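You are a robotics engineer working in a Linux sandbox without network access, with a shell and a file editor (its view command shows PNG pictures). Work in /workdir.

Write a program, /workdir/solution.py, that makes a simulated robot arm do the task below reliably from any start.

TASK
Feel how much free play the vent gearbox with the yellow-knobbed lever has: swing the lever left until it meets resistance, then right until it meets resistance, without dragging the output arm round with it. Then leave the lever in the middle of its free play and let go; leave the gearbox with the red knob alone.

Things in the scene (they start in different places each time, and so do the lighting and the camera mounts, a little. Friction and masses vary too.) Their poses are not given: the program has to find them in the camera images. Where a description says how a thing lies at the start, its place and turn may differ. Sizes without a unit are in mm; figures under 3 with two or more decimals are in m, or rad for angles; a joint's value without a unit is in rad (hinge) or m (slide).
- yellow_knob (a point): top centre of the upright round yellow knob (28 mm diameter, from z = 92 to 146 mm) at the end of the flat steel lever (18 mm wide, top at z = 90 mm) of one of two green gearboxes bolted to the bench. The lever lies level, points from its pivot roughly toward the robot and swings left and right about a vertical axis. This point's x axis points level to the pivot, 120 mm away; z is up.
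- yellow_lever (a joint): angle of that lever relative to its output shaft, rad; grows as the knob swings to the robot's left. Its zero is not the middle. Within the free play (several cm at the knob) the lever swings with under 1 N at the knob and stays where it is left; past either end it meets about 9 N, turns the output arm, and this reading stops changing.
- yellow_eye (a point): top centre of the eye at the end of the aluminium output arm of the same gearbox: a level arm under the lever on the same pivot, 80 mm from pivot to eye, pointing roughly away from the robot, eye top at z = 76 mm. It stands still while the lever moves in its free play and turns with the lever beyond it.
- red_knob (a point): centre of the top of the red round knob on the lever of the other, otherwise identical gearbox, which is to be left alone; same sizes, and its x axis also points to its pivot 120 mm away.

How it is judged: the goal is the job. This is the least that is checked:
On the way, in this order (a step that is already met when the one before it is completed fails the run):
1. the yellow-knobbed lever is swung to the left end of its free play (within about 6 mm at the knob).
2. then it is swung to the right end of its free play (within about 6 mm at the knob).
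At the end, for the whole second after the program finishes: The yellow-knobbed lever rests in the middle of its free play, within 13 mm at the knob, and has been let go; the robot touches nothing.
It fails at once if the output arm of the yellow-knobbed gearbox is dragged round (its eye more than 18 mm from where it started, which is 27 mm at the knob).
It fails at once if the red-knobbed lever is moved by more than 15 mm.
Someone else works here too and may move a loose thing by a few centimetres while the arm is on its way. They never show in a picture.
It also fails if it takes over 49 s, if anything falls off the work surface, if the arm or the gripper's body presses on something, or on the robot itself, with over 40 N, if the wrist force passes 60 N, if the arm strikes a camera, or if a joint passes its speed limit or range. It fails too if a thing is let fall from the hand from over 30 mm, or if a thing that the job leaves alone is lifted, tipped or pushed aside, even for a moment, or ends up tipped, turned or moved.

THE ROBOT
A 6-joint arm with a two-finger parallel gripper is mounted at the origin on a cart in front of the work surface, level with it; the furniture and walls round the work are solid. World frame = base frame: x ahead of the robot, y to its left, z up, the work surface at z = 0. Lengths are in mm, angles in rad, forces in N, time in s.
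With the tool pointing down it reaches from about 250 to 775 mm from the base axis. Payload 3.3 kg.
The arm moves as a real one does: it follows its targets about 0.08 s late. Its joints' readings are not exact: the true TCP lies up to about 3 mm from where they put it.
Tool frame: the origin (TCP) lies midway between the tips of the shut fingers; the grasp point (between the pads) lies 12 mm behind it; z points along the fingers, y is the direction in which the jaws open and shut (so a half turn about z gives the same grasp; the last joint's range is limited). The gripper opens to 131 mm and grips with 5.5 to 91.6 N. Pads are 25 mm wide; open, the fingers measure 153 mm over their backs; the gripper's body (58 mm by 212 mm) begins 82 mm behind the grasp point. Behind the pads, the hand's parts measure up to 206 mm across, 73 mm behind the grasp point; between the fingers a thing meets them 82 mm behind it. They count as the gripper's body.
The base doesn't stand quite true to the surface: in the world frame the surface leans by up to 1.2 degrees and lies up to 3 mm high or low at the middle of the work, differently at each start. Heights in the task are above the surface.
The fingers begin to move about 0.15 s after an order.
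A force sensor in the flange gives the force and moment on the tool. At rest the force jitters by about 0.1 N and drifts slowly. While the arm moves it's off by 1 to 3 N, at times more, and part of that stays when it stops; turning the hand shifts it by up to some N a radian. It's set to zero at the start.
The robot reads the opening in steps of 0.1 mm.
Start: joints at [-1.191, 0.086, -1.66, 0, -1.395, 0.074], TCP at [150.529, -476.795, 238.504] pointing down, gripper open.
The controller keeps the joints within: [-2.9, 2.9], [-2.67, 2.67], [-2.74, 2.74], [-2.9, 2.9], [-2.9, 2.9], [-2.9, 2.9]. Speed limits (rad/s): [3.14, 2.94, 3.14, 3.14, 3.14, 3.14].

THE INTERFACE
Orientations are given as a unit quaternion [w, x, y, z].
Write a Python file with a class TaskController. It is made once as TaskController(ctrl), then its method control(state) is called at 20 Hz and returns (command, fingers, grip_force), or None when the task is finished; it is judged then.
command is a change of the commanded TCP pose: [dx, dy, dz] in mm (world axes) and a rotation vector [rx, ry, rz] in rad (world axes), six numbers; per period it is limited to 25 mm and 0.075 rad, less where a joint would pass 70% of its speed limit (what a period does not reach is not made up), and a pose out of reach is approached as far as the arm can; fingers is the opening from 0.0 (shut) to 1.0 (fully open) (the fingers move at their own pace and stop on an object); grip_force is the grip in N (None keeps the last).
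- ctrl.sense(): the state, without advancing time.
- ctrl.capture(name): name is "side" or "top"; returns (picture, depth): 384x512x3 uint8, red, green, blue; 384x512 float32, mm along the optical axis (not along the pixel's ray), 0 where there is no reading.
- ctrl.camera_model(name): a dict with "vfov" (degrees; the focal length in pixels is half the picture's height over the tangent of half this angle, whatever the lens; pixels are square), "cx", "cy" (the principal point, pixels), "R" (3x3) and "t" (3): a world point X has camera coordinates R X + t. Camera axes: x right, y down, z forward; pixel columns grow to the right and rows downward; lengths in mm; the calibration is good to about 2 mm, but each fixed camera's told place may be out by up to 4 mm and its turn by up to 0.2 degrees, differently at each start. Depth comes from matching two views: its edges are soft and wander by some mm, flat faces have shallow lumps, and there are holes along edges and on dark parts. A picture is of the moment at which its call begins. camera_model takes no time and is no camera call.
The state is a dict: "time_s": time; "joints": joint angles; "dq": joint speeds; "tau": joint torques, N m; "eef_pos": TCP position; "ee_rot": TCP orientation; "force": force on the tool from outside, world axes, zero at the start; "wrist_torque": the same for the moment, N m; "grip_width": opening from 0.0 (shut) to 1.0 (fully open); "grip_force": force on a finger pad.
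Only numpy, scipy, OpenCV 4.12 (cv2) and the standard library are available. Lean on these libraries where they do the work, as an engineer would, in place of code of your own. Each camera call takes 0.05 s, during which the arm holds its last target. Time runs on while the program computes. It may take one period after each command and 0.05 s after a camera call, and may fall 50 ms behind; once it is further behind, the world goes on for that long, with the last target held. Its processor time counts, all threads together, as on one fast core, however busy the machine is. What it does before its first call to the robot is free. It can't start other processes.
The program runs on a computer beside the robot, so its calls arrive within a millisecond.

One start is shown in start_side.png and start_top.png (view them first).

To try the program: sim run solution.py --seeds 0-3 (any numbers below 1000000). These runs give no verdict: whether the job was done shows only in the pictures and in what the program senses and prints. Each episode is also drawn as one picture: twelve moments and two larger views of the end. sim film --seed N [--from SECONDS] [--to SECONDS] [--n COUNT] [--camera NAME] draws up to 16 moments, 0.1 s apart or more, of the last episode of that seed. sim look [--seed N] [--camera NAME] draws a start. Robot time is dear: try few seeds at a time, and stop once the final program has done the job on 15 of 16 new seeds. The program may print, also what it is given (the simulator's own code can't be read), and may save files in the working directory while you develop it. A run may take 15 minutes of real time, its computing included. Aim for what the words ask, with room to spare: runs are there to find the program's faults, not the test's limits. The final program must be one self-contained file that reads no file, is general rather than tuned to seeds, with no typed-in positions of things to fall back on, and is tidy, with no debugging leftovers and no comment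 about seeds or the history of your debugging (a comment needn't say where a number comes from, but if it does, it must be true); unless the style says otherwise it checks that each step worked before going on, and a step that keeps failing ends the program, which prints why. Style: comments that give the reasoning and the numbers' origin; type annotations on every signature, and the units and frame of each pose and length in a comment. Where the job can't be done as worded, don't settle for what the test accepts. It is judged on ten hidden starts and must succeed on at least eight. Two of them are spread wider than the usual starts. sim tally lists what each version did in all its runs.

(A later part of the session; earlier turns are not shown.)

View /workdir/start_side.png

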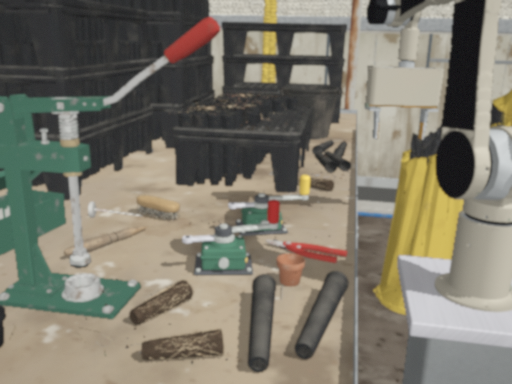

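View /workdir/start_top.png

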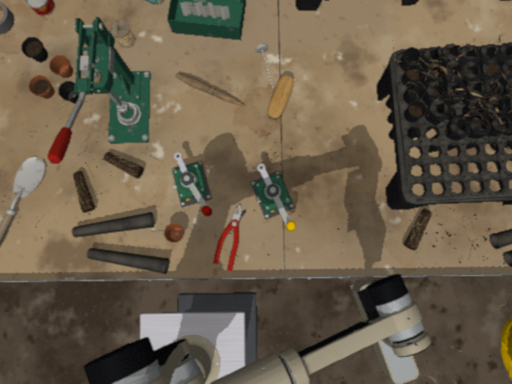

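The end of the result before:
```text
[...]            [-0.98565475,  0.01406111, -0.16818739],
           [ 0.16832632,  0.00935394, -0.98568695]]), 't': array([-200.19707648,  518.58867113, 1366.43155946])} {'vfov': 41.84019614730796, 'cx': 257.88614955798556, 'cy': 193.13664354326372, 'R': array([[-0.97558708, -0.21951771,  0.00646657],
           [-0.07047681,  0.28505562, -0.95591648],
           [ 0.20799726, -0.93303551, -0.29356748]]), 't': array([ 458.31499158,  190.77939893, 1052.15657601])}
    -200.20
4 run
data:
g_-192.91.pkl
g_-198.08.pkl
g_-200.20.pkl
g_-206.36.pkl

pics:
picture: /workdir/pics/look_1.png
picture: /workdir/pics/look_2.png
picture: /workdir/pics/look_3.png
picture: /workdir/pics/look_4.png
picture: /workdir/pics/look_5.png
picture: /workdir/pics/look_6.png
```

```bash
cd /workdir; cat > v.py <<'E'
import cv2,numpy as np,pickle,glob
ims=[cv2.imread(f'pics/look_{i}.png') for i in range(1,7)]
print(ims[0].shape)
cv2.imwrite('m.png',np.vstack([np.hstack(ims[:3]),np.hstack(ims[3:])]))
rows=[]
for f in sorted(glob.glob('data/g_*')):
    d=pickle.load(open(f,'rb')); m=d['topm']; im,dp=d['top'][0]
    F=192/np.tan(np.radians(m['vfov'])/2)
    v,u=np.mgrid[:384,:512]
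    P=(np.dstack([(u-m['cx'])/F*dp,(v-m['cy'])/F*dp,dp])-m['t'])@m['R']
    z=cv2.applyColorMap(np.clip((P[...,2]+20)/180*255,0,255).astype('u1'),cv2.COLORMAP_TURBO); z[dp==0]=0
    print(np.std((dp-d['top'][1][1])[(dp>0)&(d['top'][1][1]>0)]),np.median(abs(dp-d['top'][1][1])))
    c=lambda a:cv2.resize(a[130:260,140:340],None,fx=4,fy=4,interpolation=cv2.INTER_NEAREST)
    rows.append(np.hstack([c(im[...,::-1]),c(z)]))
cv2.imwrite('m2.png',np.vstack(rows))
E
python3 v.py
```

View /workdir/m.png

View /workdir/m2.png

```text
(384, 512, 3)
7.1323586 3.7026978
7.071135 3.6620483
7.511376 3.708313
7.0358667 3.6582031
```

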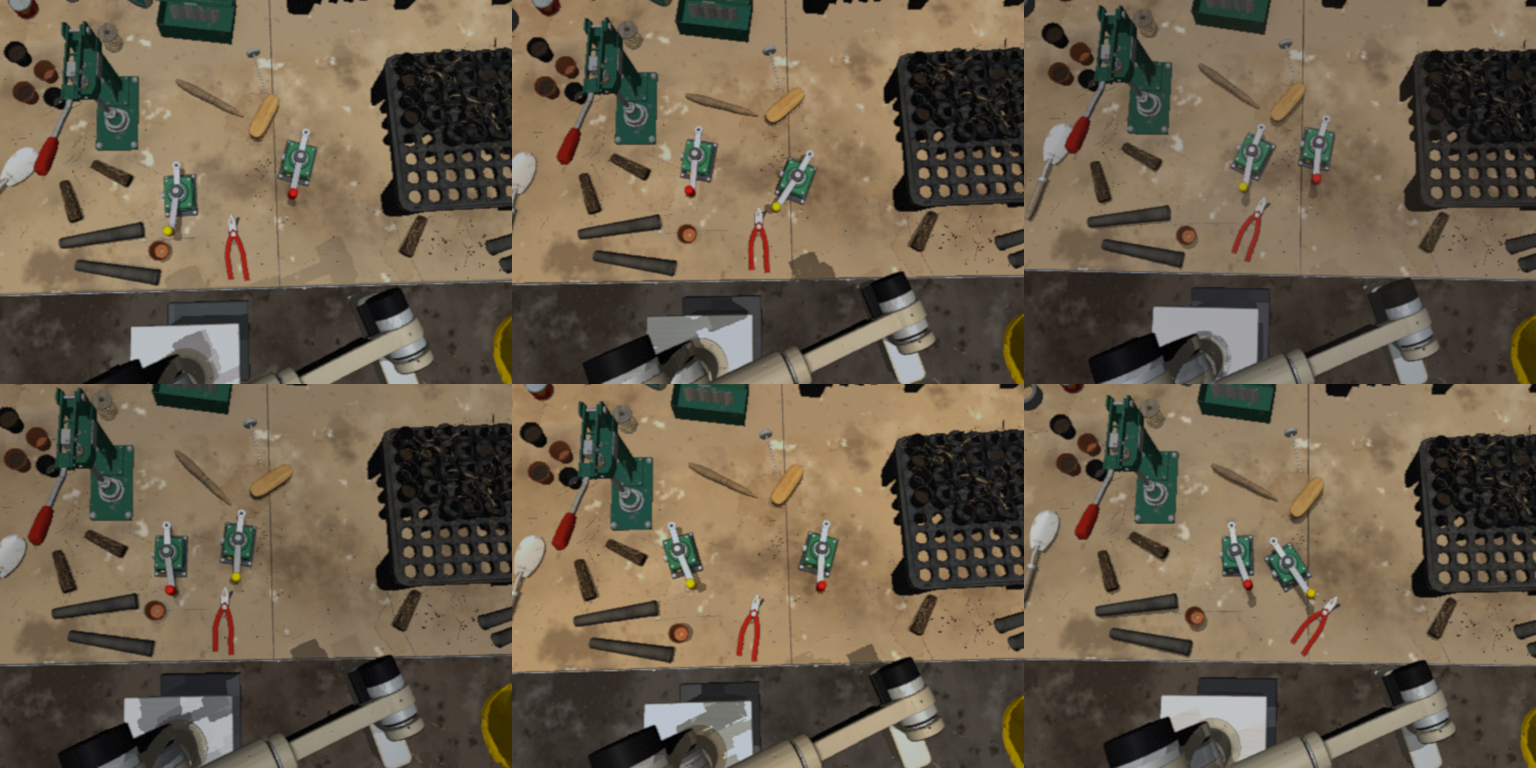

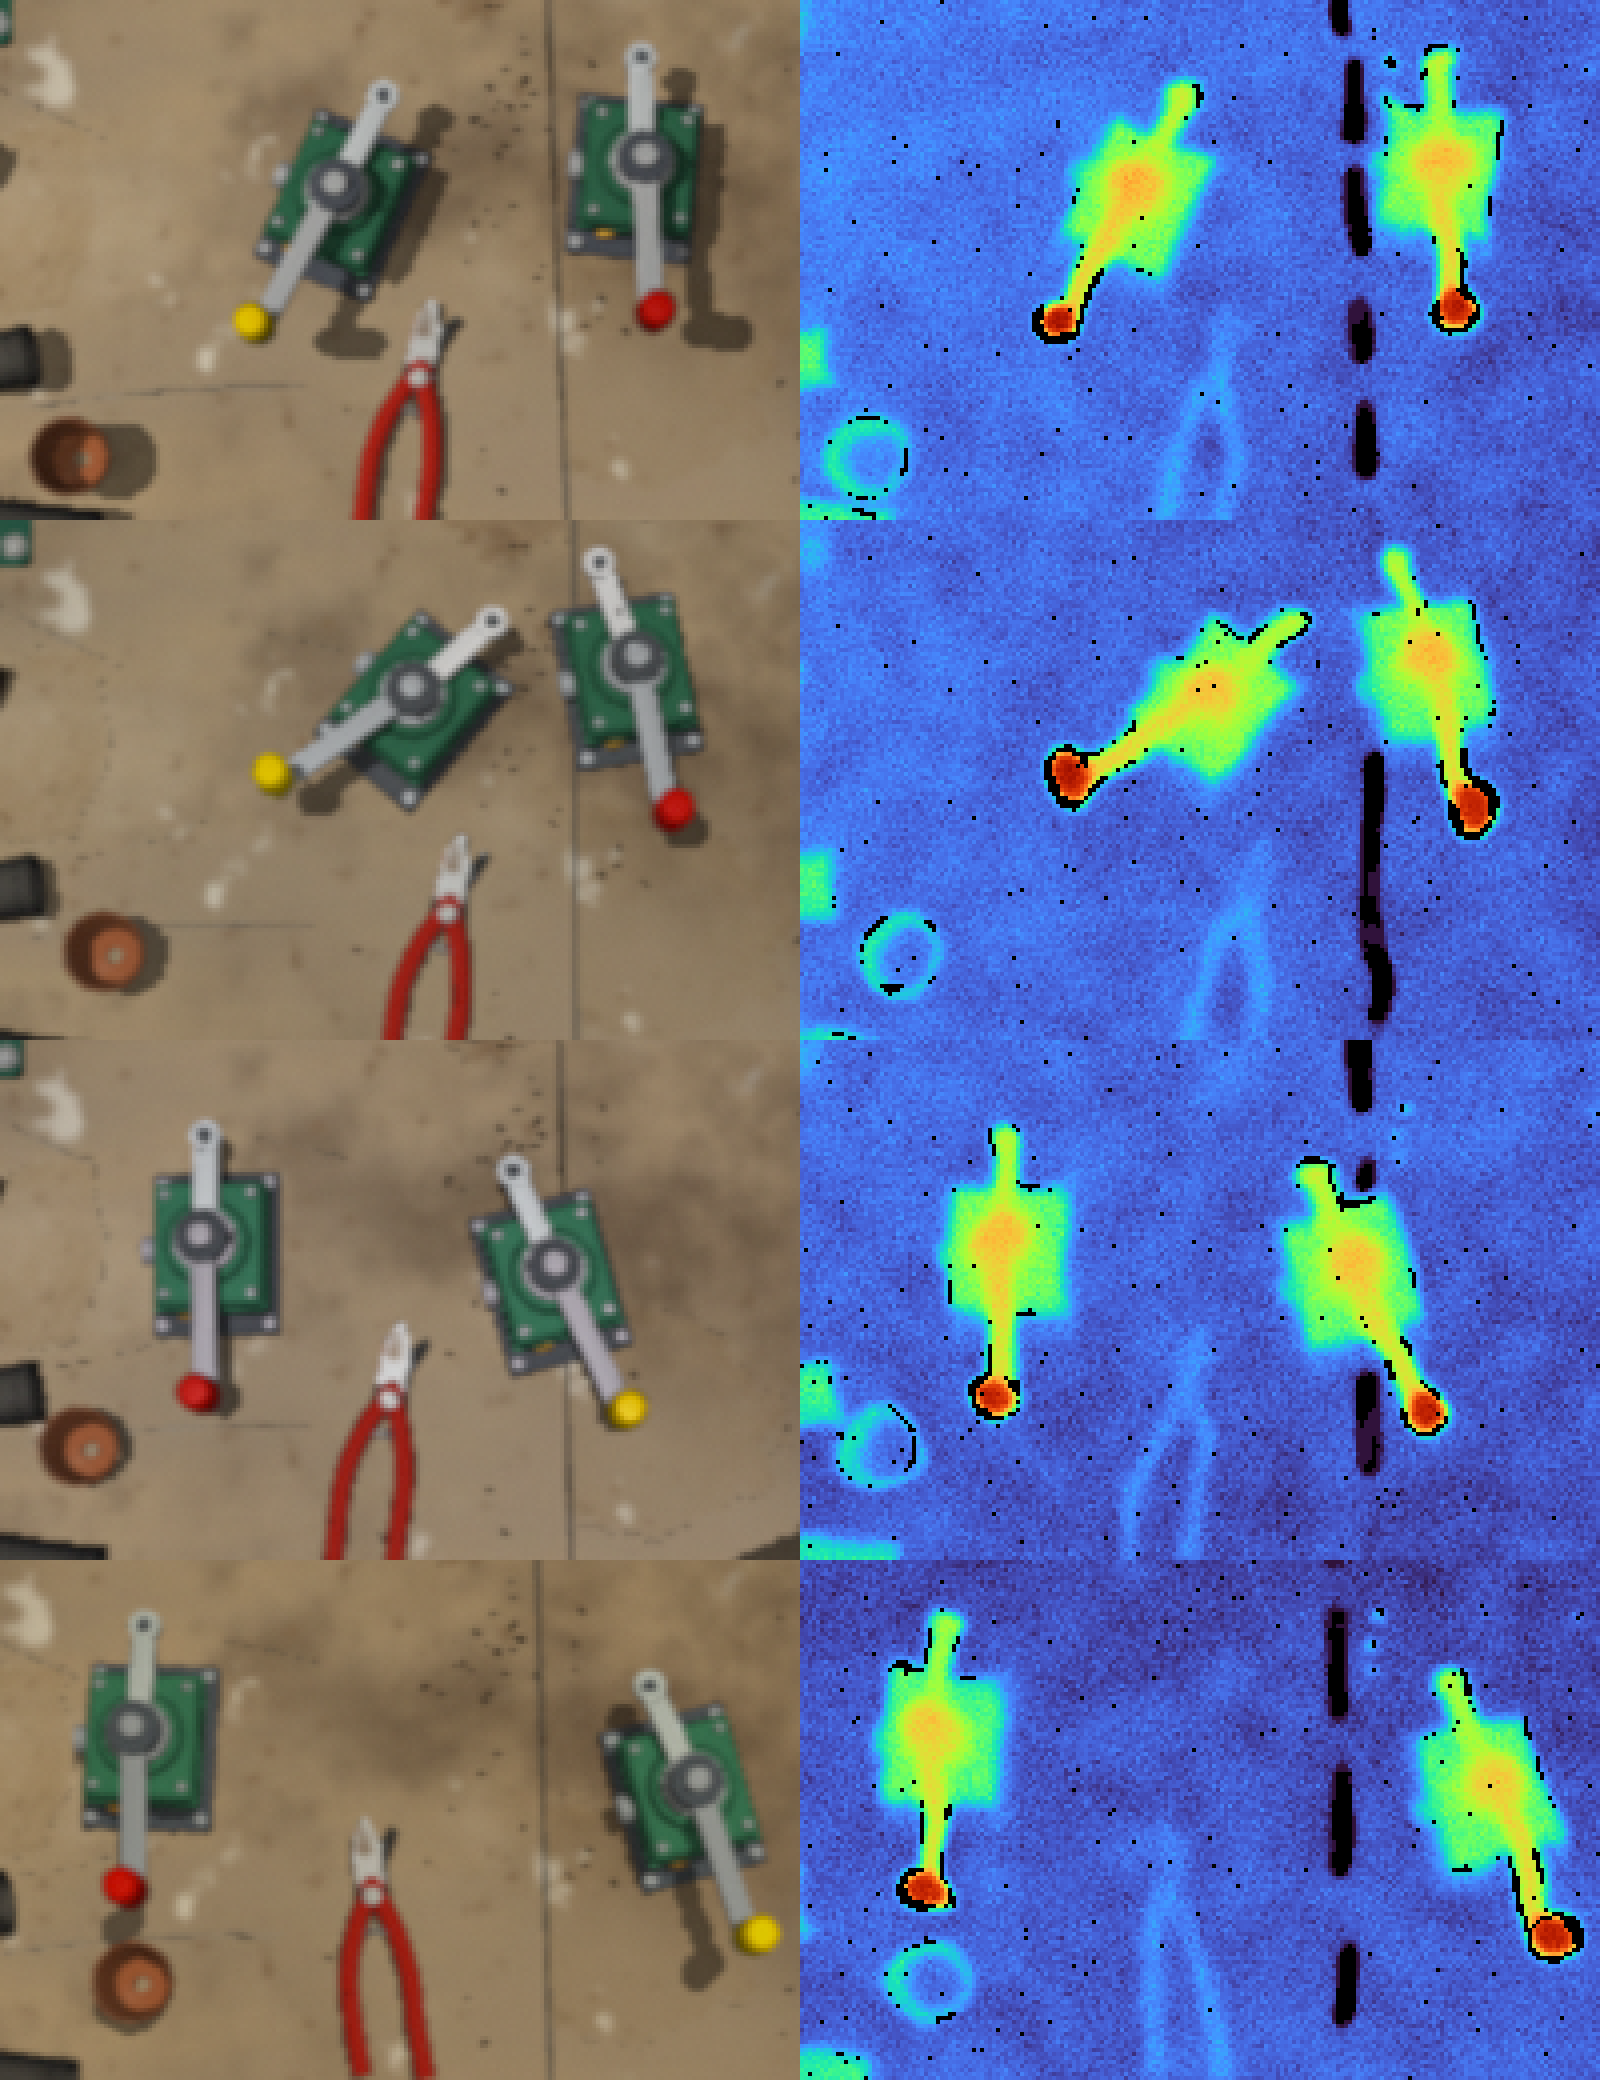

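```bash
cd /workdir; cat > v.py <<'E'
import cv2,numpy as np,pickle,glob
rows=[]
for f in sorted(glob.glob('data/g_*')):
    d=pickle.load(open(f,'rb')); row=[]
    for cam in('top','side'):
        m=d[cam+'m']; im=np.mean([a for a,b in d[cam]],0).astype('u1'); dp=np.median([b for a,b in d[cam]],0)
        F=192/np.tan(np.radians(m['vfov'])/2)
        v,u=np.mgrid[:384,:512]
        P=(np.dstack([(u-m['cx'])/F*dp,(v-m['cy'])/F*dp,dp])-m['t'])@m['R']
        C=-m['t']@m['R']
        h=cv2.cvtColor(im,cv2.COLOR_RGB2HSV)
        k=cv2.inRange(h,(20,160,60),(35,255,255))
        n,l,s,c=cv2.connectedComponentsWithStats(k)
        for i in range(1,n):
            if s[i,4]<15: continue
            p=np.median(P[(l==i)&(dp>0)],0)
            r=np.array([(c[i,0]-m['cx'])/F,(c[i,1]-m['cy'])/F,1])@m['R']; q=C+r*(122-C[2])/r[2]
            print(cam,C.round(),s[i],p.round(1),q.round(1),np.median(h[l==i],0))
            if 90<p[2]<160 and p[0]>250 and abs(p[1])<500: K=q;uv=c[i].astype(int)
        if cam=='top':
            a,b=np.mgrid[240:-60:-.75,150:-150:-.75]
            X=np.dstack([a+K[0],b+K[1],a*0+95])@m['R'].T+m['t']
            row.append(cv2.remap(im,(X[...,0]/X[...,2]*F+m['cx']).astype('f4'),(X[...,1]/X[...,2]*F+m['cy']).astype('f4'),cv2.INTER_CUBIC))
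        else: row.append(cv2.resize(im[uv[1]-30:uv[1]+50,uv[0]-110:uv[0]+30],None,fx=5,fy=5,interpolation=cv2.INTER_CUBIC))
    rows.append(np.hstack(row))
cv2.imwrite('m2.png',np.vstack(rows)[...,::-1])
E
python3 v.py
```

View /workdir/m2.png

```text
top [ 287. -231. 1442.] [198 206  10  10  73] [445.6 -62.5 138. ] [447.4 -58.3 122. ] [ 25. 255. 183.]
top [ 287. -231. 1442.] [494 305  18  75 974] [  -78.4 -1310.6  -788.2] [  66.  -874.8  122. ] [ 24. 255. 122.]
top [ 305. -209. 1422.] [203 188  10  11  84] [506.  -64.3 140.1] [509.7 -62.4 122. ] [ 26. 255. 176.]
top [ 305. -209. 1422.] [494 321  18  63 893] [  -81.7 -1316.4  -786.5] [  75.3 -866.   122. ] [ 24. 255. 117.]
top [ 279. -220. 1432.] [291 217  11  10  78] [ 402.8 -323.4  131.3] [ 404.3 -324.5  122. ] [ 25.  237.5 181.5]
top [ 279. -220. 1432.] [495 309  17  73 912] [  -72.7 -1326.5  -788.7] [  67.1 -877.3  122. ] [ 24. 255. 108.]
top [ 331. -203. 1420.] [324 218  11  11  90] [ 389.2 -416.9  135.1] [ 392.  -421.4  122. ] [ 25. 255. 185.]
top [ 331. -203. 1420.] [ 488  301   24   81 1417] [ -104.4 -1322.7  -755.4] [  66.  -880.3  122. ] [ 24. 255.  92.]
```

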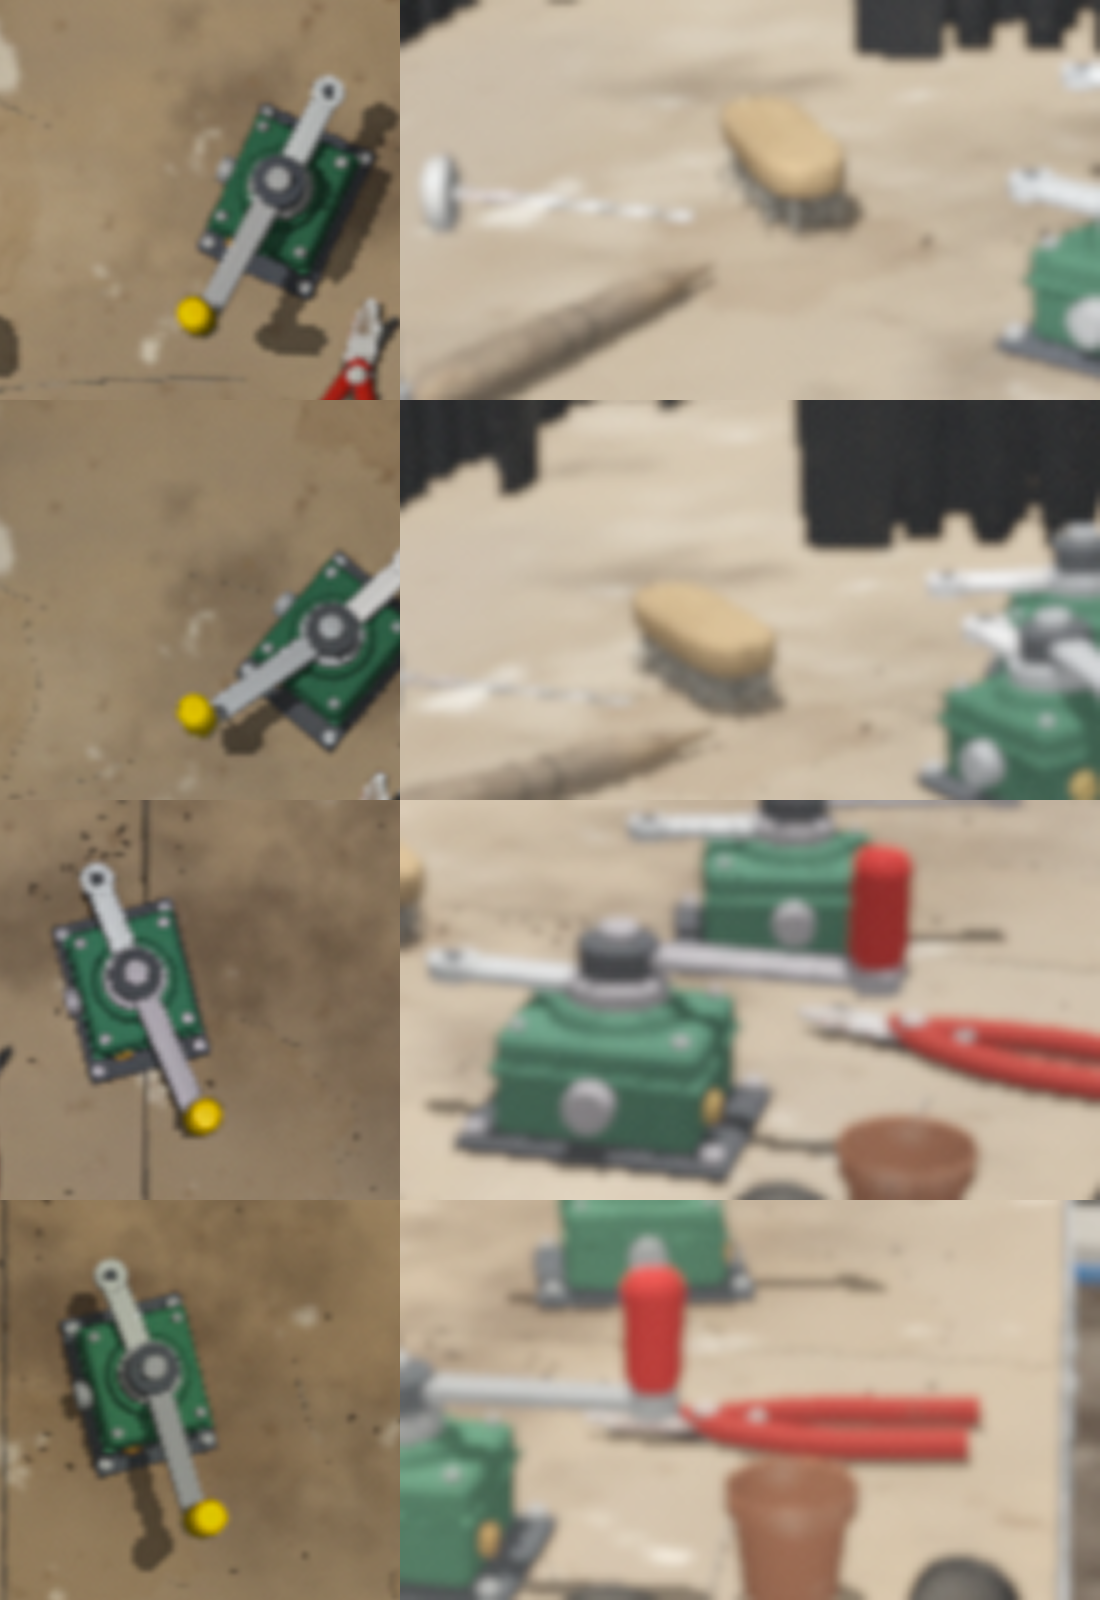

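```bash
cd /workdir; cat > solution.py <<'E'
"""Feel the free play of the yellow-knobbed lever and leave the lever in its middle.

The top camera gives the knob and its pivot. The jaws then stand loosely on either
side of the knob, like a fork, and the hand travels on the knob's arc. Because the
knob is pushed and not clamped, an error in the arc cannot load the pivot, and the
wrist feels only the lever's own resistance. The fork's slack is the same at both
ends, so it cancels in the middle.

Units are mm, rad, N and s. Positions are in the world frame (x ahead, y left, z up)
unless a comment says otherwise. A "heading" is the direction from knob to pivot,
anticlockwise from world +x; it falls as the knob swings to the robot's left.
"""
from dataclasses import dataclass
from typing import Any, Generator, Optional

import cv2
import numpy as np
from scipy.spatial.transform import Rotation

# TCP change (mm and rotation vector in rad, world axes), opening 0..1, grip in N.
Command = tuple[np.ndarray, float, float]
Steps = Generator[Command, None, Any]

# From the task description. Heights are above the bench.
PERIOD = 0.05
FULL_OPENING = 131.0
LEVER_LENGTH = 120.0
LEVER_TOP = 90.0
KNOB_DIAMETER = 28.0
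KNOB_TOP = 146.0
LEFT, RIGHT = -1.0, 1.0  # sign of the change of heading

# Read off the camera images. Heights are above the bench.
YELLOW_LOW, YELLOW_HIGH = (19, 165, 50), (36, 255, 255)  # OpenCV HSV
KNOB_BLOB_HEIGHT = 128.0  # seen from above, the blob is the top and part of a flank
HUB_TOP = 103.0
HUB_CAP_RADIUS = 9.0  # bright cap on the pivot ...
HUB_RADIUS = 18.0  # ... in a dark boss

TRAVEL_HEIGHT = KNOB_TOP + 85.0  # fingertips well clear of both knobs
HOVER_HEIGHT = KNOB_TOP + 20.0
WORK_HEIGHT = LEVER_TOP + 20.0  # tips clear the lever, pads are at mid-knob
ENTRY_OPENING = KNOB_DIAMETER + 36.0  # a side: camera and arm errors (12 mm) and more
FORK_OPENING = KNOB_DIAMETER + 4.0
LIGHT_GRIP = 8.0  # enough to centre a lever that swings with under 1 N
FORK_GRIP = 50.0  # the jaws must not give way to the 9 N at the ends

TRAVEL_SPEED = 250.0
TURN_SPEED = 0.9  # rad/s
DESCENT_SPEED = 35.0
FREE_SPEED = 35.0  # on the arc, only through play that has been felt already
FEEL_SPEED = 12.0  # about 0.25 s to notice and stop is then 3 mm of overrun
END_FORCE = 4.5  # half the 9 N at an end, and above the sensor's 1 to 3 N error
BUMP_FORCE = 10.0
MAX_SWING = 130.0  # at the knob; well over the "several cm" of free play
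ATTEMPTS = 3


class StepFailed(Exception):
    """A step did not work; the message says why."""


def unit(heading: float) -> np.ndarray:
    """Level unit vector (world xy) at the angle `heading`, rad."""
    return np.array([np.cos(heading), np.sin(heading)])


def hand_rotation(heading: float) -> Rotation:
    """Tool-to-world rotation: fingers down, jaws opening across the lever."""
    return Rotation.from_euler("xz", [np.pi, heading])


@dataclass
class Lever:
    """The lever as it was seen."""

    pivot: np.ndarray  # world xy, mm
    heading: float  # rad
    bench: float  # world z of the bench around the gearbox, mm

    def point(self, heading: float, height: float) -> np.ndarray:
        """World xyz (mm) on the knob's axis at `heading`, `height` mm above the bench."""
        return np.append(self.pivot - LEVER_LENGTH * unit(heading), self.bench + height)


class View:
    """Several frames of the top camera, averaged against noise."""

    def __init__(self, ctrl: Any, frames: int = 4) -> None:
        model = ctrl.camera_model("top")
        pictures, depths = zip(*(ctrl.capture("top") for _ in range(frames)))
        self.picture = np.mean(pictures, axis=0, dtype=np.float32).astype(np.uint8)
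        readings = np.count_nonzero(depths, axis=0)
        depth = np.sum(depths, axis=0) / np.where(readings > 0, readings, np.nan)
        self.rotation = np.asarray(model["R"])  # world to camera
        self.origin = -np.asarray(model["t"]) @ self.rotation  # world, mm
        self.centre = np.array([model["cx"], model["cy"]])  # pixels
        self.focal = depth.shape[0] / 2 / np.tan(np.radians(model["vfov"]) / 2)
        pixels = np.dstack(np.indices(depth.shape)[::-1])
        # World xyz (mm) of each pixel, NaN where there is no depth.
        self.points = self.origin + self.rays(pixels) * depth[..., None]

    def rays(self, pixels: np.ndarray) -> np.ndarray:
        """World directions, per mm of depth, of pixels given as (column, row)."""
        return (pixels - self.centre) / self.focal @ self.rotation[:2] + self.rotation[2]

    def sample(self, image: np.ndarray, grid: np.ndarray, z: float) -> np.ndarray:
        """Values of `image` at a grid of world xy points (mm) at world height `z` (mm)."""
        world = np.dstack([grid, np.full(grid.shape[:2], z)])
        local = (world - self.origin) @ self.rotation.T  # camera frame, mm
        pixels = self.centre + self.focal * local[..., :2] / local[..., 2:]
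        return cv2.remap(np.float32(image), np.float32(pixels), None, cv2.INTER_LINEAR)


def knob_candidates(view: View) -> list[tuple[np.ndarray, float]]:
    """Yellow blobs of a knob's size and height: (world xy, world z of the bench), mm."""
    yellow = cv2.inRange(cv2.cvtColor(view.picture, cv2.COLOR_RGB2HSV), YELLOW_LOW, YELLOW_HIGH)
    count, labels, stats, centroids = cv2.connectedComponentsWithStats(yellow)
    # The bench's lean and offset keep it within 25 mm of z = 0.
    low = view.points[np.abs(view.points[..., 2]) < 25.0]
    knob_pixels = np.pi / 4 * (KNOB_DIAMETER * view.focal / (view.origin[2] - KNOB_TOP)) ** 2
    found = []
    for label in range(1, count):
        if not 0.4 < stats[label, cv2.CC_STAT_AREA] / knob_pixels < 2.5:
            continue
        ray = view.rays(centroids[label])
        xy = (view.origin + ray * (KNOB_BLOB_HEIGHT - view.origin[2]) / ray[2])[:2]
        around = low[np.linalg.norm(low[:, :2] - xy, axis=1) < LEVER_LENGTH, 2]
        if around.size < 500:  # a tenth of that circle: the blob is not over the bench
            continue
        bench = float(np.median(around))
        heights = view.points[labels == label, 2] - bench
        # Soft edges and holes spoil the rim, so only part of the blob reads true.
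        if np.mean(np.abs(heights - KNOB_TOP) < 30.0) > 0.25:
            found.append((xy, bench))
    return found


def rough_heading(view: View, knob: np.ndarray, bench: float) -> Optional[float]:
    """Heading (rad) of the bar at lever height that leaves `knob` (world xy, mm), if any."""
    headings = np.radians(np.arange(-100.0, 101.0))  # pivot lies away from the robot
    reach = np.arange(30.0, LEVER_LENGTH + 10.0, 3.0)  # mm from the knob, past its blur
    grid = knob + unit(headings).T[:, None, :] * reach[None, :, None]
    heights = view.sample(view.points[..., 2], grid, bench + LEVER_TOP) - bench
    # Full marks at lever height and none 40 mm off it, as a thin bar reads low.
    score = np.nan_to_num(1 - np.abs(heights - LEVER_TOP) / 40.0).clip(0).mean(axis=1)
    return float(headings[score.argmax()]) if score.max() > 0.45 else None


def find_hub(view: View, guess: np.ndarray, bench: float) -> Optional[np.ndarray]:
    """World xy (mm) of the hub within 22 mm of `guess`; colour is sharper than depth."""
    half = int(HUB_RADIUS)
    offsets = np.dstack(np.mgrid[-half - 22:half + 23, -half - 22:half + 23])  # 1 mm cells
    grey = cv2.cvtColor(view.picture, cv2.COLOR_RGB2GRAY)
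    patch = view.sample(grey, guess + offsets, bench + HUB_TOP)
    radius = np.hypot(*np.mgrid[-half:half + 1, -half:half + 1])
    template = cv2.GaussianBlur(np.float32(radius < HUB_CAP_RADIUS), (0, 0), 2.5)
    match = cv2.matchTemplate(patch, template, cv2.TM_CCOEFF_NORMED,
                              mask=np.uint8(radius <= HUB_RADIUS))
    _, best, _, (column, row) = cv2.minMaxLoc(match)
    return guess + offsets[row + half, column + half] if best > 0.5 else None


def find_lever(view: View) -> Optional[Lever]:
    """The yellow knob that has a bar and, a lever's length away, a hub."""
    for knob, bench in knob_candidates(view):
        heading = rough_heading(view, knob, bench)
        if heading is None:
            continue
        hub = find_hub(view, knob + LEVER_LENGTH * unit(heading), bench)
        if hub is None or abs(np.linalg.norm(hub - knob) - LEVER_LENGTH) > 12.0:
            continue
        heading = float(np.arctan2(hub[1] - knob[1], hub[0] - knob[0]))
        # Knob and hub each place the pivot; take the mean of the two.
        return Lever((hub + knob + LEVER_LENGTH * unit(heading)) / 2, heading, bench)
    return None
E
cat > t.py <<'E'
import pickle,glob,time,numpy as np,cv2
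from solution import *
class C:
    def __init__(s,d): s.d=d;s.i=0
    def camera_model(s,n): return s.d[n+'m']
    def capture(s,n): s.i+=1; return s.d[n][s.i%len(s.d[n])]
om=cv2.minMaxLoc
def mm(m):
    r=om(m);print(' match',round(r[1],2),r[3]);return r
cv2.minMaxLoc=mm
for f in sorted(glob.glob('data/g_*')):
    d=pickle.load(open(f,'rb'));t=time.time();v=View(C(d));L=find_lever(v);print(time.time()-t,L)
    for k,b in knob_candidates(v):
        h=rough_heading(v,k,b);hub=find_hub(v,k+120*unit(h),b);print(' ',k,h,np.linalg.norm(hub-k))
    m=d['sidem'];F=192/np.tan(np.radians(m['vfov'])/2);X=m['R']@L.point(L.heading,120)+m['t'];u,w=X[:2]/X[2]*F+[m['cx'],m['cy']]
    hs=cv2.cvtColor(d['side'][0][0],cv2.COLOR_RGB2HSV);print(u,hs[round(w),round(u)],hs[round(w),round(u)-9:round(u)+10,1])
E
python3 t.py
```

```text
 match 0.96 (17, 18)
0.0362551212310791 Lever(pivot=array([ 551.30416561, -117.02221346]), heading=-0.5064151190376743, bench=4.669880424052508)
 match 0.96 (17, 18)
  [446.90718564 -59.11721876] -0.4537856055185257 118.7611177604004
280.32362572645997 [ 25 126 235] [ 85  56 102 130 134 130 128 127 125 126 127 127 130 131 115  81  60  55
  52]
 match 0.98 (22, 20)
0.023901939392089844 Lever(pivot=array([ 577.7594806 , -160.69557045]), heading=-0.9560939691130154, bench=2.7521537982495374)
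 match 0.98 (22, 20)
  [508.88944204 -63.13784251] -0.9424777960769379 118.83544538099571
243.87996331047015 [ 26 133 202] [ 51  74  79  58  87 117 132 133 132 133 131 131 134 134 131 119  91  65
  53]
 match 0.98 (27, 20)
0.018299579620361328 Lever(pivot=array([ 513.71466918, -276.30618102]), heading=0.4113891724271358, bench=-3.08059457306058)
 match 0.98 (27, 20)
  [ 403.70587154 -324.30123691] 0.3665191429188092 120.0455036006585
306.6646648374047 [ 24 144 163] [ 12   5  29 103 140 143 145 147 145 144 144 144 144 141 131  92  68  64
  70]
 match 0.96 (23, 21)
0.017982006072998047 Lever(pivot=array([ 506.20684293, -386.19709845]), heading=0.28961903171942927, bench=-0.6128429224497722)
 match 0.96 (23, 21)
  [ 391.52997649 -420.37056843] 0.2792526803190927 119.32078678239967
306.77979967048503 [ 25 133 213] [ 61  61  61  74 103 126 131 134 134 133 133 132 115  82  63  55  55  55
  56]
```

```bash
cd /workdir; cp solution.py vision_part.py; cat > motion_part.py <<'E'


class TaskController:
    """Runs the job as a generator that yields one command per period."""

    def __init__(self, ctrl: Any) -> None:
        self.ctrl = ctrl
        self.state = ctrl.sense()
        # The commanded TCP pose (world; mm), kept by summing the commands.
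        self.position = np.array(self.state["eef_pos"], dtype=float)
        self.rotation = Rotation.from_quat(self.state["ee_rot"], scalar_first=True)
        self.opening = FULL_OPENING  # commanded, mm
        self.grip = FORK_GRIP
        self.heading = 0.0  # commanded place of the hand on the arc, rad
        self.steps = self.job()

    def control(self, state: dict) -> Optional[Command]:
        self.state = state
        return next(self.steps, None)

    def job(self) -> Steps:
        try:
            lever = yield from self.engage()
            _, left_end = yield from self.feel_end(lever, LEFT)
            right_met, right_end = yield from self.feel_end(lever, RIGHT)
            middle = right_end - (right_met - left_end) / 2
            play = (right_met - left_end) * LEVER_LENGTH - (FORK_OPENING - KNOB_DIAMETER)
            print(f"Free play: about {play:.0f} mm at the knob.")
            yield from self.swing(lever, middle)
            yield from self.centre_knob()
            yield from self.let_go()
            print("Done: the lever is left in the middle of its free play.")
        except StepFailed as failure:
            print(f"Stopped: {failure}.")
            yield from self.let_go()

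    def engage(self) -> Steps:
        """Find the lever and set the fork round its knob; returns the Lever."""
        lookout = self.position, self.rotation  # here the arm hides neither gearbox
        for _ in range(ATTEMPTS):
            lever = find_lever(View(self.ctrl))
            if lever is None:
                print("No yellow-knobbed lever in the picture.")
                yield from self.wait(0.3)
                continue
            self.heading = lever.heading
            rotation = hand_rotation(lever.heading)
            self.opening = ENTRY_OPENING
            try:
                yield from self.move(lever.point(lever.heading, TRAVEL_HEIGHT), rotation)
                yield from self.move(lever.point(lever.heading, HOVER_HEIGHT), rotation)
                yield from self.move(lever.point(lever.heading, WORK_HEIGHT), rotation,
                                     DESCENT_SPEED, BUMP_FORCE)
                yield from self.centre_knob()
                yield from self.set_jaws(FORK_OPENING, FORK_GRIP)
                return lever
            except StepFailed as failure:
                print(f"Could not take the knob: {failure}.")
                yield from self.let_go()
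                yield from self.move(*lookout)
        raise StepFailed(f"the yellow knob was not taken in {ATTEMPTS} attempts")

    def centre_knob(self) -> Steps:
        width = yield from self.set_jaws(KNOB_DIAMETER - 12.0, LIGHT_GRIP)
        if abs(width - KNOB_DIAMETER) > 3.0:
            raise StepFailed(f"the jaws shut to {width:.1f} mm, so not on the knob")

    def feel_end(self, lever: Lever, side: float) -> Steps:
        zero = yield from self.wait(0.4)
        start = self.heading
        while True:
            if abs(self.heading - start) * LEVER_LENGTH > MAX_SWING:
                raise StepFailed("no resistance")
            yield self.arc_command(lever, self.heading + side * FEEL_SPEED * PERIOD / LEVER_LENGTH)
            if side * (self.state["force"] - zero)[:2] @ unit(self.heading + np.pi / 2) > END_FORCE:
                break
        met = self.measured_heading(lever)
        yield from self.wait(0.8)
        end = self.measured_heading(lever)
        yield from self.swing(lever, self.heading - side * 3.0 / LEVER_LENGTH)
        yield from self.wait(0.4)
        return met, end

    def measured_heading(self, lever: Lever) -> float:
        dx, dy = lever.pivot - self.state["eef_pos"][:2]
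        return float(np.arctan2(dy, dx))

    def let_go(self) -> Steps:
        yield from self.set_jaws(ENTRY_OPENING, FORK_GRIP)
        yield from self.move(np.append(self.position[:2], TRAVEL_HEIGHT), self.rotation)

    def command(self, position: np.ndarray, rotation: Rotation) -> Command:
        """The command that takes the target to a nearby TCP pose (world; mm)."""
        change = np.append(position - self.position, (rotation * self.rotation.inv()).as_rotvec())
        self.position, self.rotation = position, rotation
        return change, self.opening / FULL_OPENING, self.grip

    def arc_command(self, lever: Lever, heading: float) -> Command:
        """The command that takes the fork to a nearby `heading` (rad) on the knob's arc."""
        self.heading = heading
        return self.command(lever.point(heading, WORK_HEIGHT), hand_rotation(heading))

    def wait(self, duration: float) -> Steps:
        """Hold still for `duration` s; returns the mean force (world, N) of the last 0.15 s."""
        forces = []
        for _ in range(round(duration / PERIOD)):
            yield self.command(self.position, self.rotation)
            forces.append(self.state["force"])
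        return np.mean(forces[-3:], axis=0)

    def set_jaws(self, opening: float, grip: float) -> Steps:
        """Order `opening` (mm) with `grip` (N); returns the width (mm) where the jaws stop."""
        self.opening, self.grip = opening, grip
        yield from self.wait(0.3)  # twice the fingers' delay
        for _ in range(20):
            before = self.state["grip_width"]
            yield from self.wait(0.15)
            if abs(self.state["grip_width"] - before) * FULL_OPENING < 0.15:
                break
        return self.state["grip_width"] * FULL_OPENING

    def move(self, goal: np.ndarray, rotation: Rotation, speed: float = TRAVEL_SPEED,
             force_limit: float = 30.0) -> Steps:
        """Go straight to a TCP pose (world; mm) at a mean `speed` (mm/s), unless the force
        changes by `force_limit` (N)."""
        start, start_rotation, zero = self.position, self.rotation, self.state["force"]
        turn = (rotation * start_rotation.inv()).as_rotvec()
        duration = max(np.linalg.norm(goal - start) / speed, np.linalg.norm(turn) / TURN_SPEED, 0.7)
        for share in ease(duration):
            yield self.command(start + share * (goal - start),
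                               Rotation.from_rotvec(share * turn) * start_rotation)
            if np.linalg.norm(self.state["force"] - zero) > force_limit:
                raise StepFailed("the hand bumped into something")
        yield from self.arrive()

    def swing(self, lever: Lever, heading: float) -> Steps:
        """Follow the knob's arc to `heading` (rad) through play known to be free."""
        start = self.heading
        for share in ease(max(abs(heading - start) * LEVER_LENGTH / FREE_SPEED, 0.3)):
            yield self.arc_command(lever, start + share * (heading - start))
        yield from self.arrive()

    def arrive(self) -> Steps:
        """Let the arm catch up with its target, and check that it does."""
        for _ in range(5):
            yield from self.wait(0.15)
            if np.linalg.norm(self.state["eef_pos"] - self.position) < 3.0:
                return
        raise StepFailed("the arm did not reach its target")


def ease(duration: float) -> np.ndarray:
    """Share of a move done after each period, starting and ending gently; `duration` in s."""
    return (1 - np.cos(np.linspace(0, np.pi, int(np.ceil(duration / PERIOD)) + 1)[1:])) / 2
E
cat > log_part.py <<'E'

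import pickle as _p
_T=TaskController
class TaskController(_T):
    def __init__(s,c):
        super().__init__(c); s.log=[]; s.L=None; s.pics={}
    def engage(s):
        s.pics['a']={'top':[s.ctrl.capture('top') for _ in range(2)],'topm':s.ctrl.camera_model('top')}
        s.home=s.position,s.rotation
        s.L=yield from super().engage(); return s.L
    def job(s):
        yield from super().job()
        print('job time',s.state['time_s'])
        if np.linalg.norm(s.position-s.home[0])>5: yield from s.move(*s.home)
        s.pics['b']={'top':[s.ctrl.capture('top') for _ in range(2)],'topm':s.ctrl.camera_model('top')}
    def control(s,st):
        r=super().control(st)
        s.log.append([st['time_s'],*st['eef_pos'],*st['force'],st['grip_width']*131,st['grip_force'],s.heading,*s.position])
        if r is None:
            k='%.2f'%s.ctrl.camera_model('top')['t'][0];print('log',k)
            _p.dump(dict(log=np.array(s.log),L=s.L and (s.L.pivot,s.L.heading,s.L.bench),pics=s.pics),open('data/r_%s.pkl'%k,'wb'))
        return r
E
cat vision_part.py motion_part.py > solution.py; cat solution.py log_part.py > dev.py; sim run dev.py --seeds 0-1
cat > p.py <<'E'
import pickle,sys,numpy as np,cv2
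rows=[]
for f in sys.argv[1:]:
    d=pickle.load(open(f,'rb'));l=d['log'];pv,h0,b=d['L']
    h=np.arctan2(pv[1]-l[:,2],pv[0]-l[:,1]);ft=-l[:,4]*np.sin(l[:,9])+l[:,5]*np.cos(l[:,9]);fr=l[:,4]*np.cos(l[:,9])+l[:,5]*np.sin(l[:,9])
    im=np.full((400,1600,3),255,'u1')
    for y in range(-12,13,3): cv2.line(im,(0,200-y*15),(1600,200-y*15),(220,)*3 if y else (120,)*3)
    for t in range(0,32): cv2.putText(im,str(t),(t*50,395),0,.4,(0,0,0))
    for y,c in((ft*15,(0,0,255)),(fr*15,(0,160,0)),(l[:,6]*15,(255,150,0)),((h-h0)*120*2.5,(0,0,0)),(l[:,7]*2.5,(200,0,200))):
        cv2.polylines(im,[np.c_[l[:,0]*50,200-y].astype('i4')],False,c,1,cv2.LINE_AA)
    cv2.putText(im,f,(1300,20),0,.5,(0,0,0));rows.append(im)
cv2.imwrite('m.png',np.vstack(rows))
E
python3 p.py data/r_*
```

View /workdir/m.png

```text
seed 0: ran (25.25 s)
  peaks (forces smoothed over 0.04 s; joint_speed as a share of its limit): {'wrist_N': 9.77, 'joint_speed': 0.29}
  printed:
    Free play: about 70 mm at the knob.
    Done: the lever is left in the middle of its free play.
    job time 21.55
    log -198.08
seed 1: ran (25.0 s)
  peaks (forces smoothed over 0.04 s; joint_speed as a share of its limit): {'wrist_N': 9.02, 'joint_speed': 0.33}
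  printed:
    Free play: about 71 mm at the knob.
    Done: the lever is left in the middle of its free play.
    job time 21.55
    log -206.36
seed 0 drawn, picture: /workdir/pics/film_6_0.png
seed 1 drawn, picture: /workdir/pics/film_6_1.png
2 run
```

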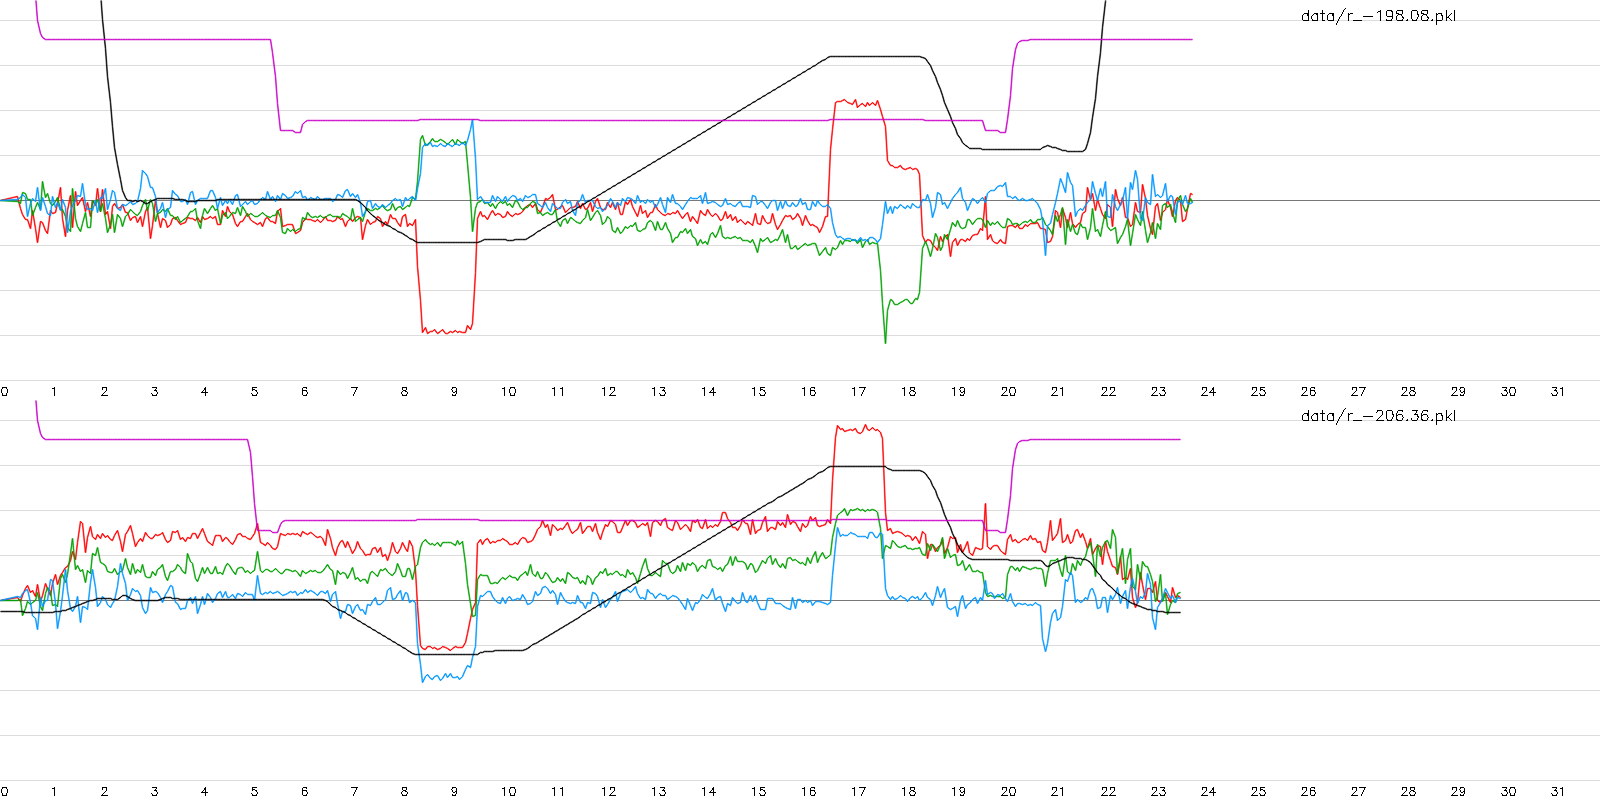

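```bash
cd /workdir; ls . data; sim tally; python3 -c "
import pickle,numpy as np,glob
np.set_printoptions(precision=2,suppress=True,linewidth=150)
for f in glob.glob('data/r_*'):
    l=pickle.load(open(f,'rb'))['log']
    for a,b in((4.6,6.2),(16.2,16.8),(17.2,18.3)):
        k=l[(l[:,0]>a)&(l[:,0]<b)][::2];print(np.c_[k[:,0],k[:,1:4]-k[:,10:13],k[:,4:9]])
"
```

View /workdir/pics/film_6_0.png

```text
.:
data
dev.py
grab.py
log_part.py
m.png
m2.png
motion_part.py
p.py
pics
solution.py
start_side.png
start_top.png
t.py
v.py
vision_part.py

data:
g_-192.91.pkl
g_-198.08.pkl
g_-200.20.pkl
g_-206.36.pkl
r_-198.08.pkl
r_-206.36.pkl
version 1, grab.py: 4 runs, on seeds 0-3; peak wrist force 0 N, highest fall 0 mm, largest shift of a thing to be left alone 0 mm
version 2, dev.py: 2 runs, on seeds 0-1; peak wrist force 10 N, highest fall 0 mm, largest shift of a thing to be left alone 0 mm
The program as it stands hasn't run.
[[ 4.65 -0.02 -0.06  5.34 -1.29  0.11 -0.31 64.05  0.  ]
 [ 4.75 -0.02 -0.19  4.49 -1.73 -0.61  0.37 64.05  0.  ]
 [ 4.85 -0.01 -0.18  3.46 -1.43 -0.45 -0.31 64.05  0.  ]
 [ 4.95 -0.   -0.19  2.33 -1.39  0.4  -0.27 64.05  0.  ]
 [ 5.05 -0.   -0.18  1.11 -1.73 -0.02 -0.01 64.05  0.  ]
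 [ 5.15  0.01 -0.18  0.41 -1.98 -0.01 -0.21 64.05  0.  ]
 [ 5.25  0.05 -0.2   0.38 -1.89 -0.33  0.18 64.05  0.  ]
 [ 5.35  0.06 -0.19  0.38 -1.58  0.25  0.54 64.05  0.  ]
 [ 5.45  0.05 -0.18  0.38 -1.75  0.04  0.26 58.89  0.  ]
 [ 5.55  0.04 -0.2   0.39 -1.04  0.13  0.31 38.63  1.6 ]
 [ 5.65  0.05 -0.18  0.35 -2.68  0.79  0.46 27.81  8.  ]
 [ 5.75  0.05 -0.17  0.36 -2.43  0.65  0.1  27.81  8.  ]
 [ 5.85  0.04 -0.17  0.35 -2.46  0.64  0.25 27.81  8.  ]
 [ 5.95  0.05 -0.19  0.37 -2.94  0.37  0.45 27.18 49.99]
 [ 6.05  0.07 -0.17  0.37 -1.87  0.09  0.17 30.07  0.  ]
 [ 6.15  0.09 -0.19  0.39 -1.55 -0.04 -0.06 31.71  0.  ]]
[[16.25  0.74  1.    0.42 -3.31 -0.04 -0.09 31.96  0.25]
 [16.35  0.71  1.01  0.41 -3.79 -0.01 -0.05 31.96  0.25]
 [16.45  0.69  1.02  0.41 -3.84  0.05 -0.4  31.96  0.25]
 [16.55  0.7   1.03  0.41 -3.7   0.64 -0.32 31.96  0.25]
 [16.65  0.96  1.25  0.41 -0.7   5.65 -1.49 32.09  3.29]
 [16.75  1.04  1.18  0.42  0.17  7.3  -2.53 32.09  4.22]]
[[17.25  1.03  1.16  0.4   0.09  7.2  -2.68 32.09  4.2 ]
 [17.35  1.04  1.16  0.41  0.59  7.   -2.79 32.09  4.2 ]
 [17.45  0.96  0.99  0.41  0.43  7.08 -2.48 32.09  4.2 ]
 [17.55  0.35 -0.16  0.41  0.54  7.25 -2.85 32.09  4.19]
 [17.65 -0.33 -1.29  0.4  -3.43  8.2  -1.61 32.09  3.84]
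 [17.75 -0.46 -1.41  0.4  -5.2   5.79 -0.9  32.09  2.28]
 [17.85 -0.45 -1.38  0.39 -4.81  5.19 -0.92 32.09  1.96]
 [17.95 -0.44 -1.39  0.4  -5.09  5.22 -0.54 32.09  1.97]
 [18.05 -0.43 -1.37  0.4  -4.96  5.07 -0.44 32.09  1.97]
 [18.15 -0.45 -1.37  0.38 -4.84  5.04 -0.38 32.09  1.97]
 [18.25 -0.43 -1.38  0.41 -5.1   5.06 -0.22 32.09  1.97]]
[[ 4.65  0.14 -0.06  0.61  0.85  4.08  0.36 64.05  0.  ]
 [ 4.75  0.18 -0.07  0.38  0.77  4.79  0.43 64.05  0.  ]
 [ 4.85  0.17 -0.08  0.36  0.84  4.68  0.24 64.05  0.  ]
 [ 4.95  0.17 -0.07  0.36  0.73  4.46  0.35 64.05  0.  ]
 [ 5.05  0.17 -0.08  0.37  0.61  4.6   0.38 49.58  0.  ]
 [ 5.15  0.22 -0.09  0.36  1.65  5.83  1.61 27.68  9.91]
 [ 5.25  0.23 -0.13  0.37  0.66  4.12  0.39 27.81  8.  ]
 [ 5.35  0.21 -0.12  0.33  0.86  4.23  0.43 27.81  8.  ]
 [ 5.45  0.25 -0.15  0.37  0.87  3.85  0.45 27.18 49.99]
 [ 5.55  0.24 -0.15  0.38  0.88  3.96  0.56 27.18 49.99]
 [ 5.65  0.22 -0.12  0.37  0.48  4.72  0.32 31.33  0.  ]
 [ 5.75  0.22 -0.12  0.37  0.71  4.84  0.4  31.96  0.  ]
 [ 5.85  0.24 -0.12  0.38  0.59  4.78  0.49 31.96  0.  ]
 [ 5.95  0.23 -0.13  0.36  0.51  4.8   0.3  31.96  0.  ]
 [ 6.05  0.24 -0.11  0.37  0.62  4.92  0.43 31.96  0.  ]
 [ 6.15  0.22 -0.12  0.35  0.52  4.71  0.52 31.96  0.  ]]
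[[16.25 -0.78  0.92  0.41 -1.29  5.89 -0.36 31.96  0.26]
 [16.35 -0.8   0.88  0.42 -1.38  5.41 -0.12 31.96  0.26]
 [16.45 -0.83  0.89  0.4  -0.97  5.83 -0.14 31.96  0.26]
 [16.55 -0.81  0.87  0.42 -1.51  5.91 -0.28 31.96  0.26]
 [16.65 -0.77  0.83  0.34 -2.33  8.72  1.62 32.09  1.64]
 [16.75 -0.7   0.79  0.25 -3.72 12.34  4.81 32.09  3.4 ]]
[[17.25 -0.69  0.81  0.23 -3.12 12.35  4.23 32.09  3.35]
 [17.35 -0.71  0.79  0.25 -3.26 12.43  4.09 32.09  3.35]
 [17.45 -0.56  0.64  0.25 -3.33 12.56  4.52 32.09  3.35]
 [17.55  0.31 -0.3   0.25 -3.26 12.37  4.19 32.09  3.35]
 [17.65  1.14 -1.33  0.25 -5.05  9.92  4.34 32.09  3.16]
 [17.75  0.72 -0.91 -0.36 -0.34  5.83  0.31 31.96  0.  ]
 [17.85  0.08 -0.33 -0.79  0.06  5.92  0.22 31.96  0.  ]
 [17.95  0.   -0.23 -0.36 -0.33  5.77  0.09 31.96  0.  ]
 [18.05  0.1  -0.31  0.17 -0.26  5.7   0.18 31.96  0.  ]
 [18.15  0.07 -0.29  0.36 -0.25  5.47 -0.07 31.96  0.  ]
 [18.25  0.03 -0.25  0.4  -0.08  5.22  0.23 31.96  0.  ]]
```

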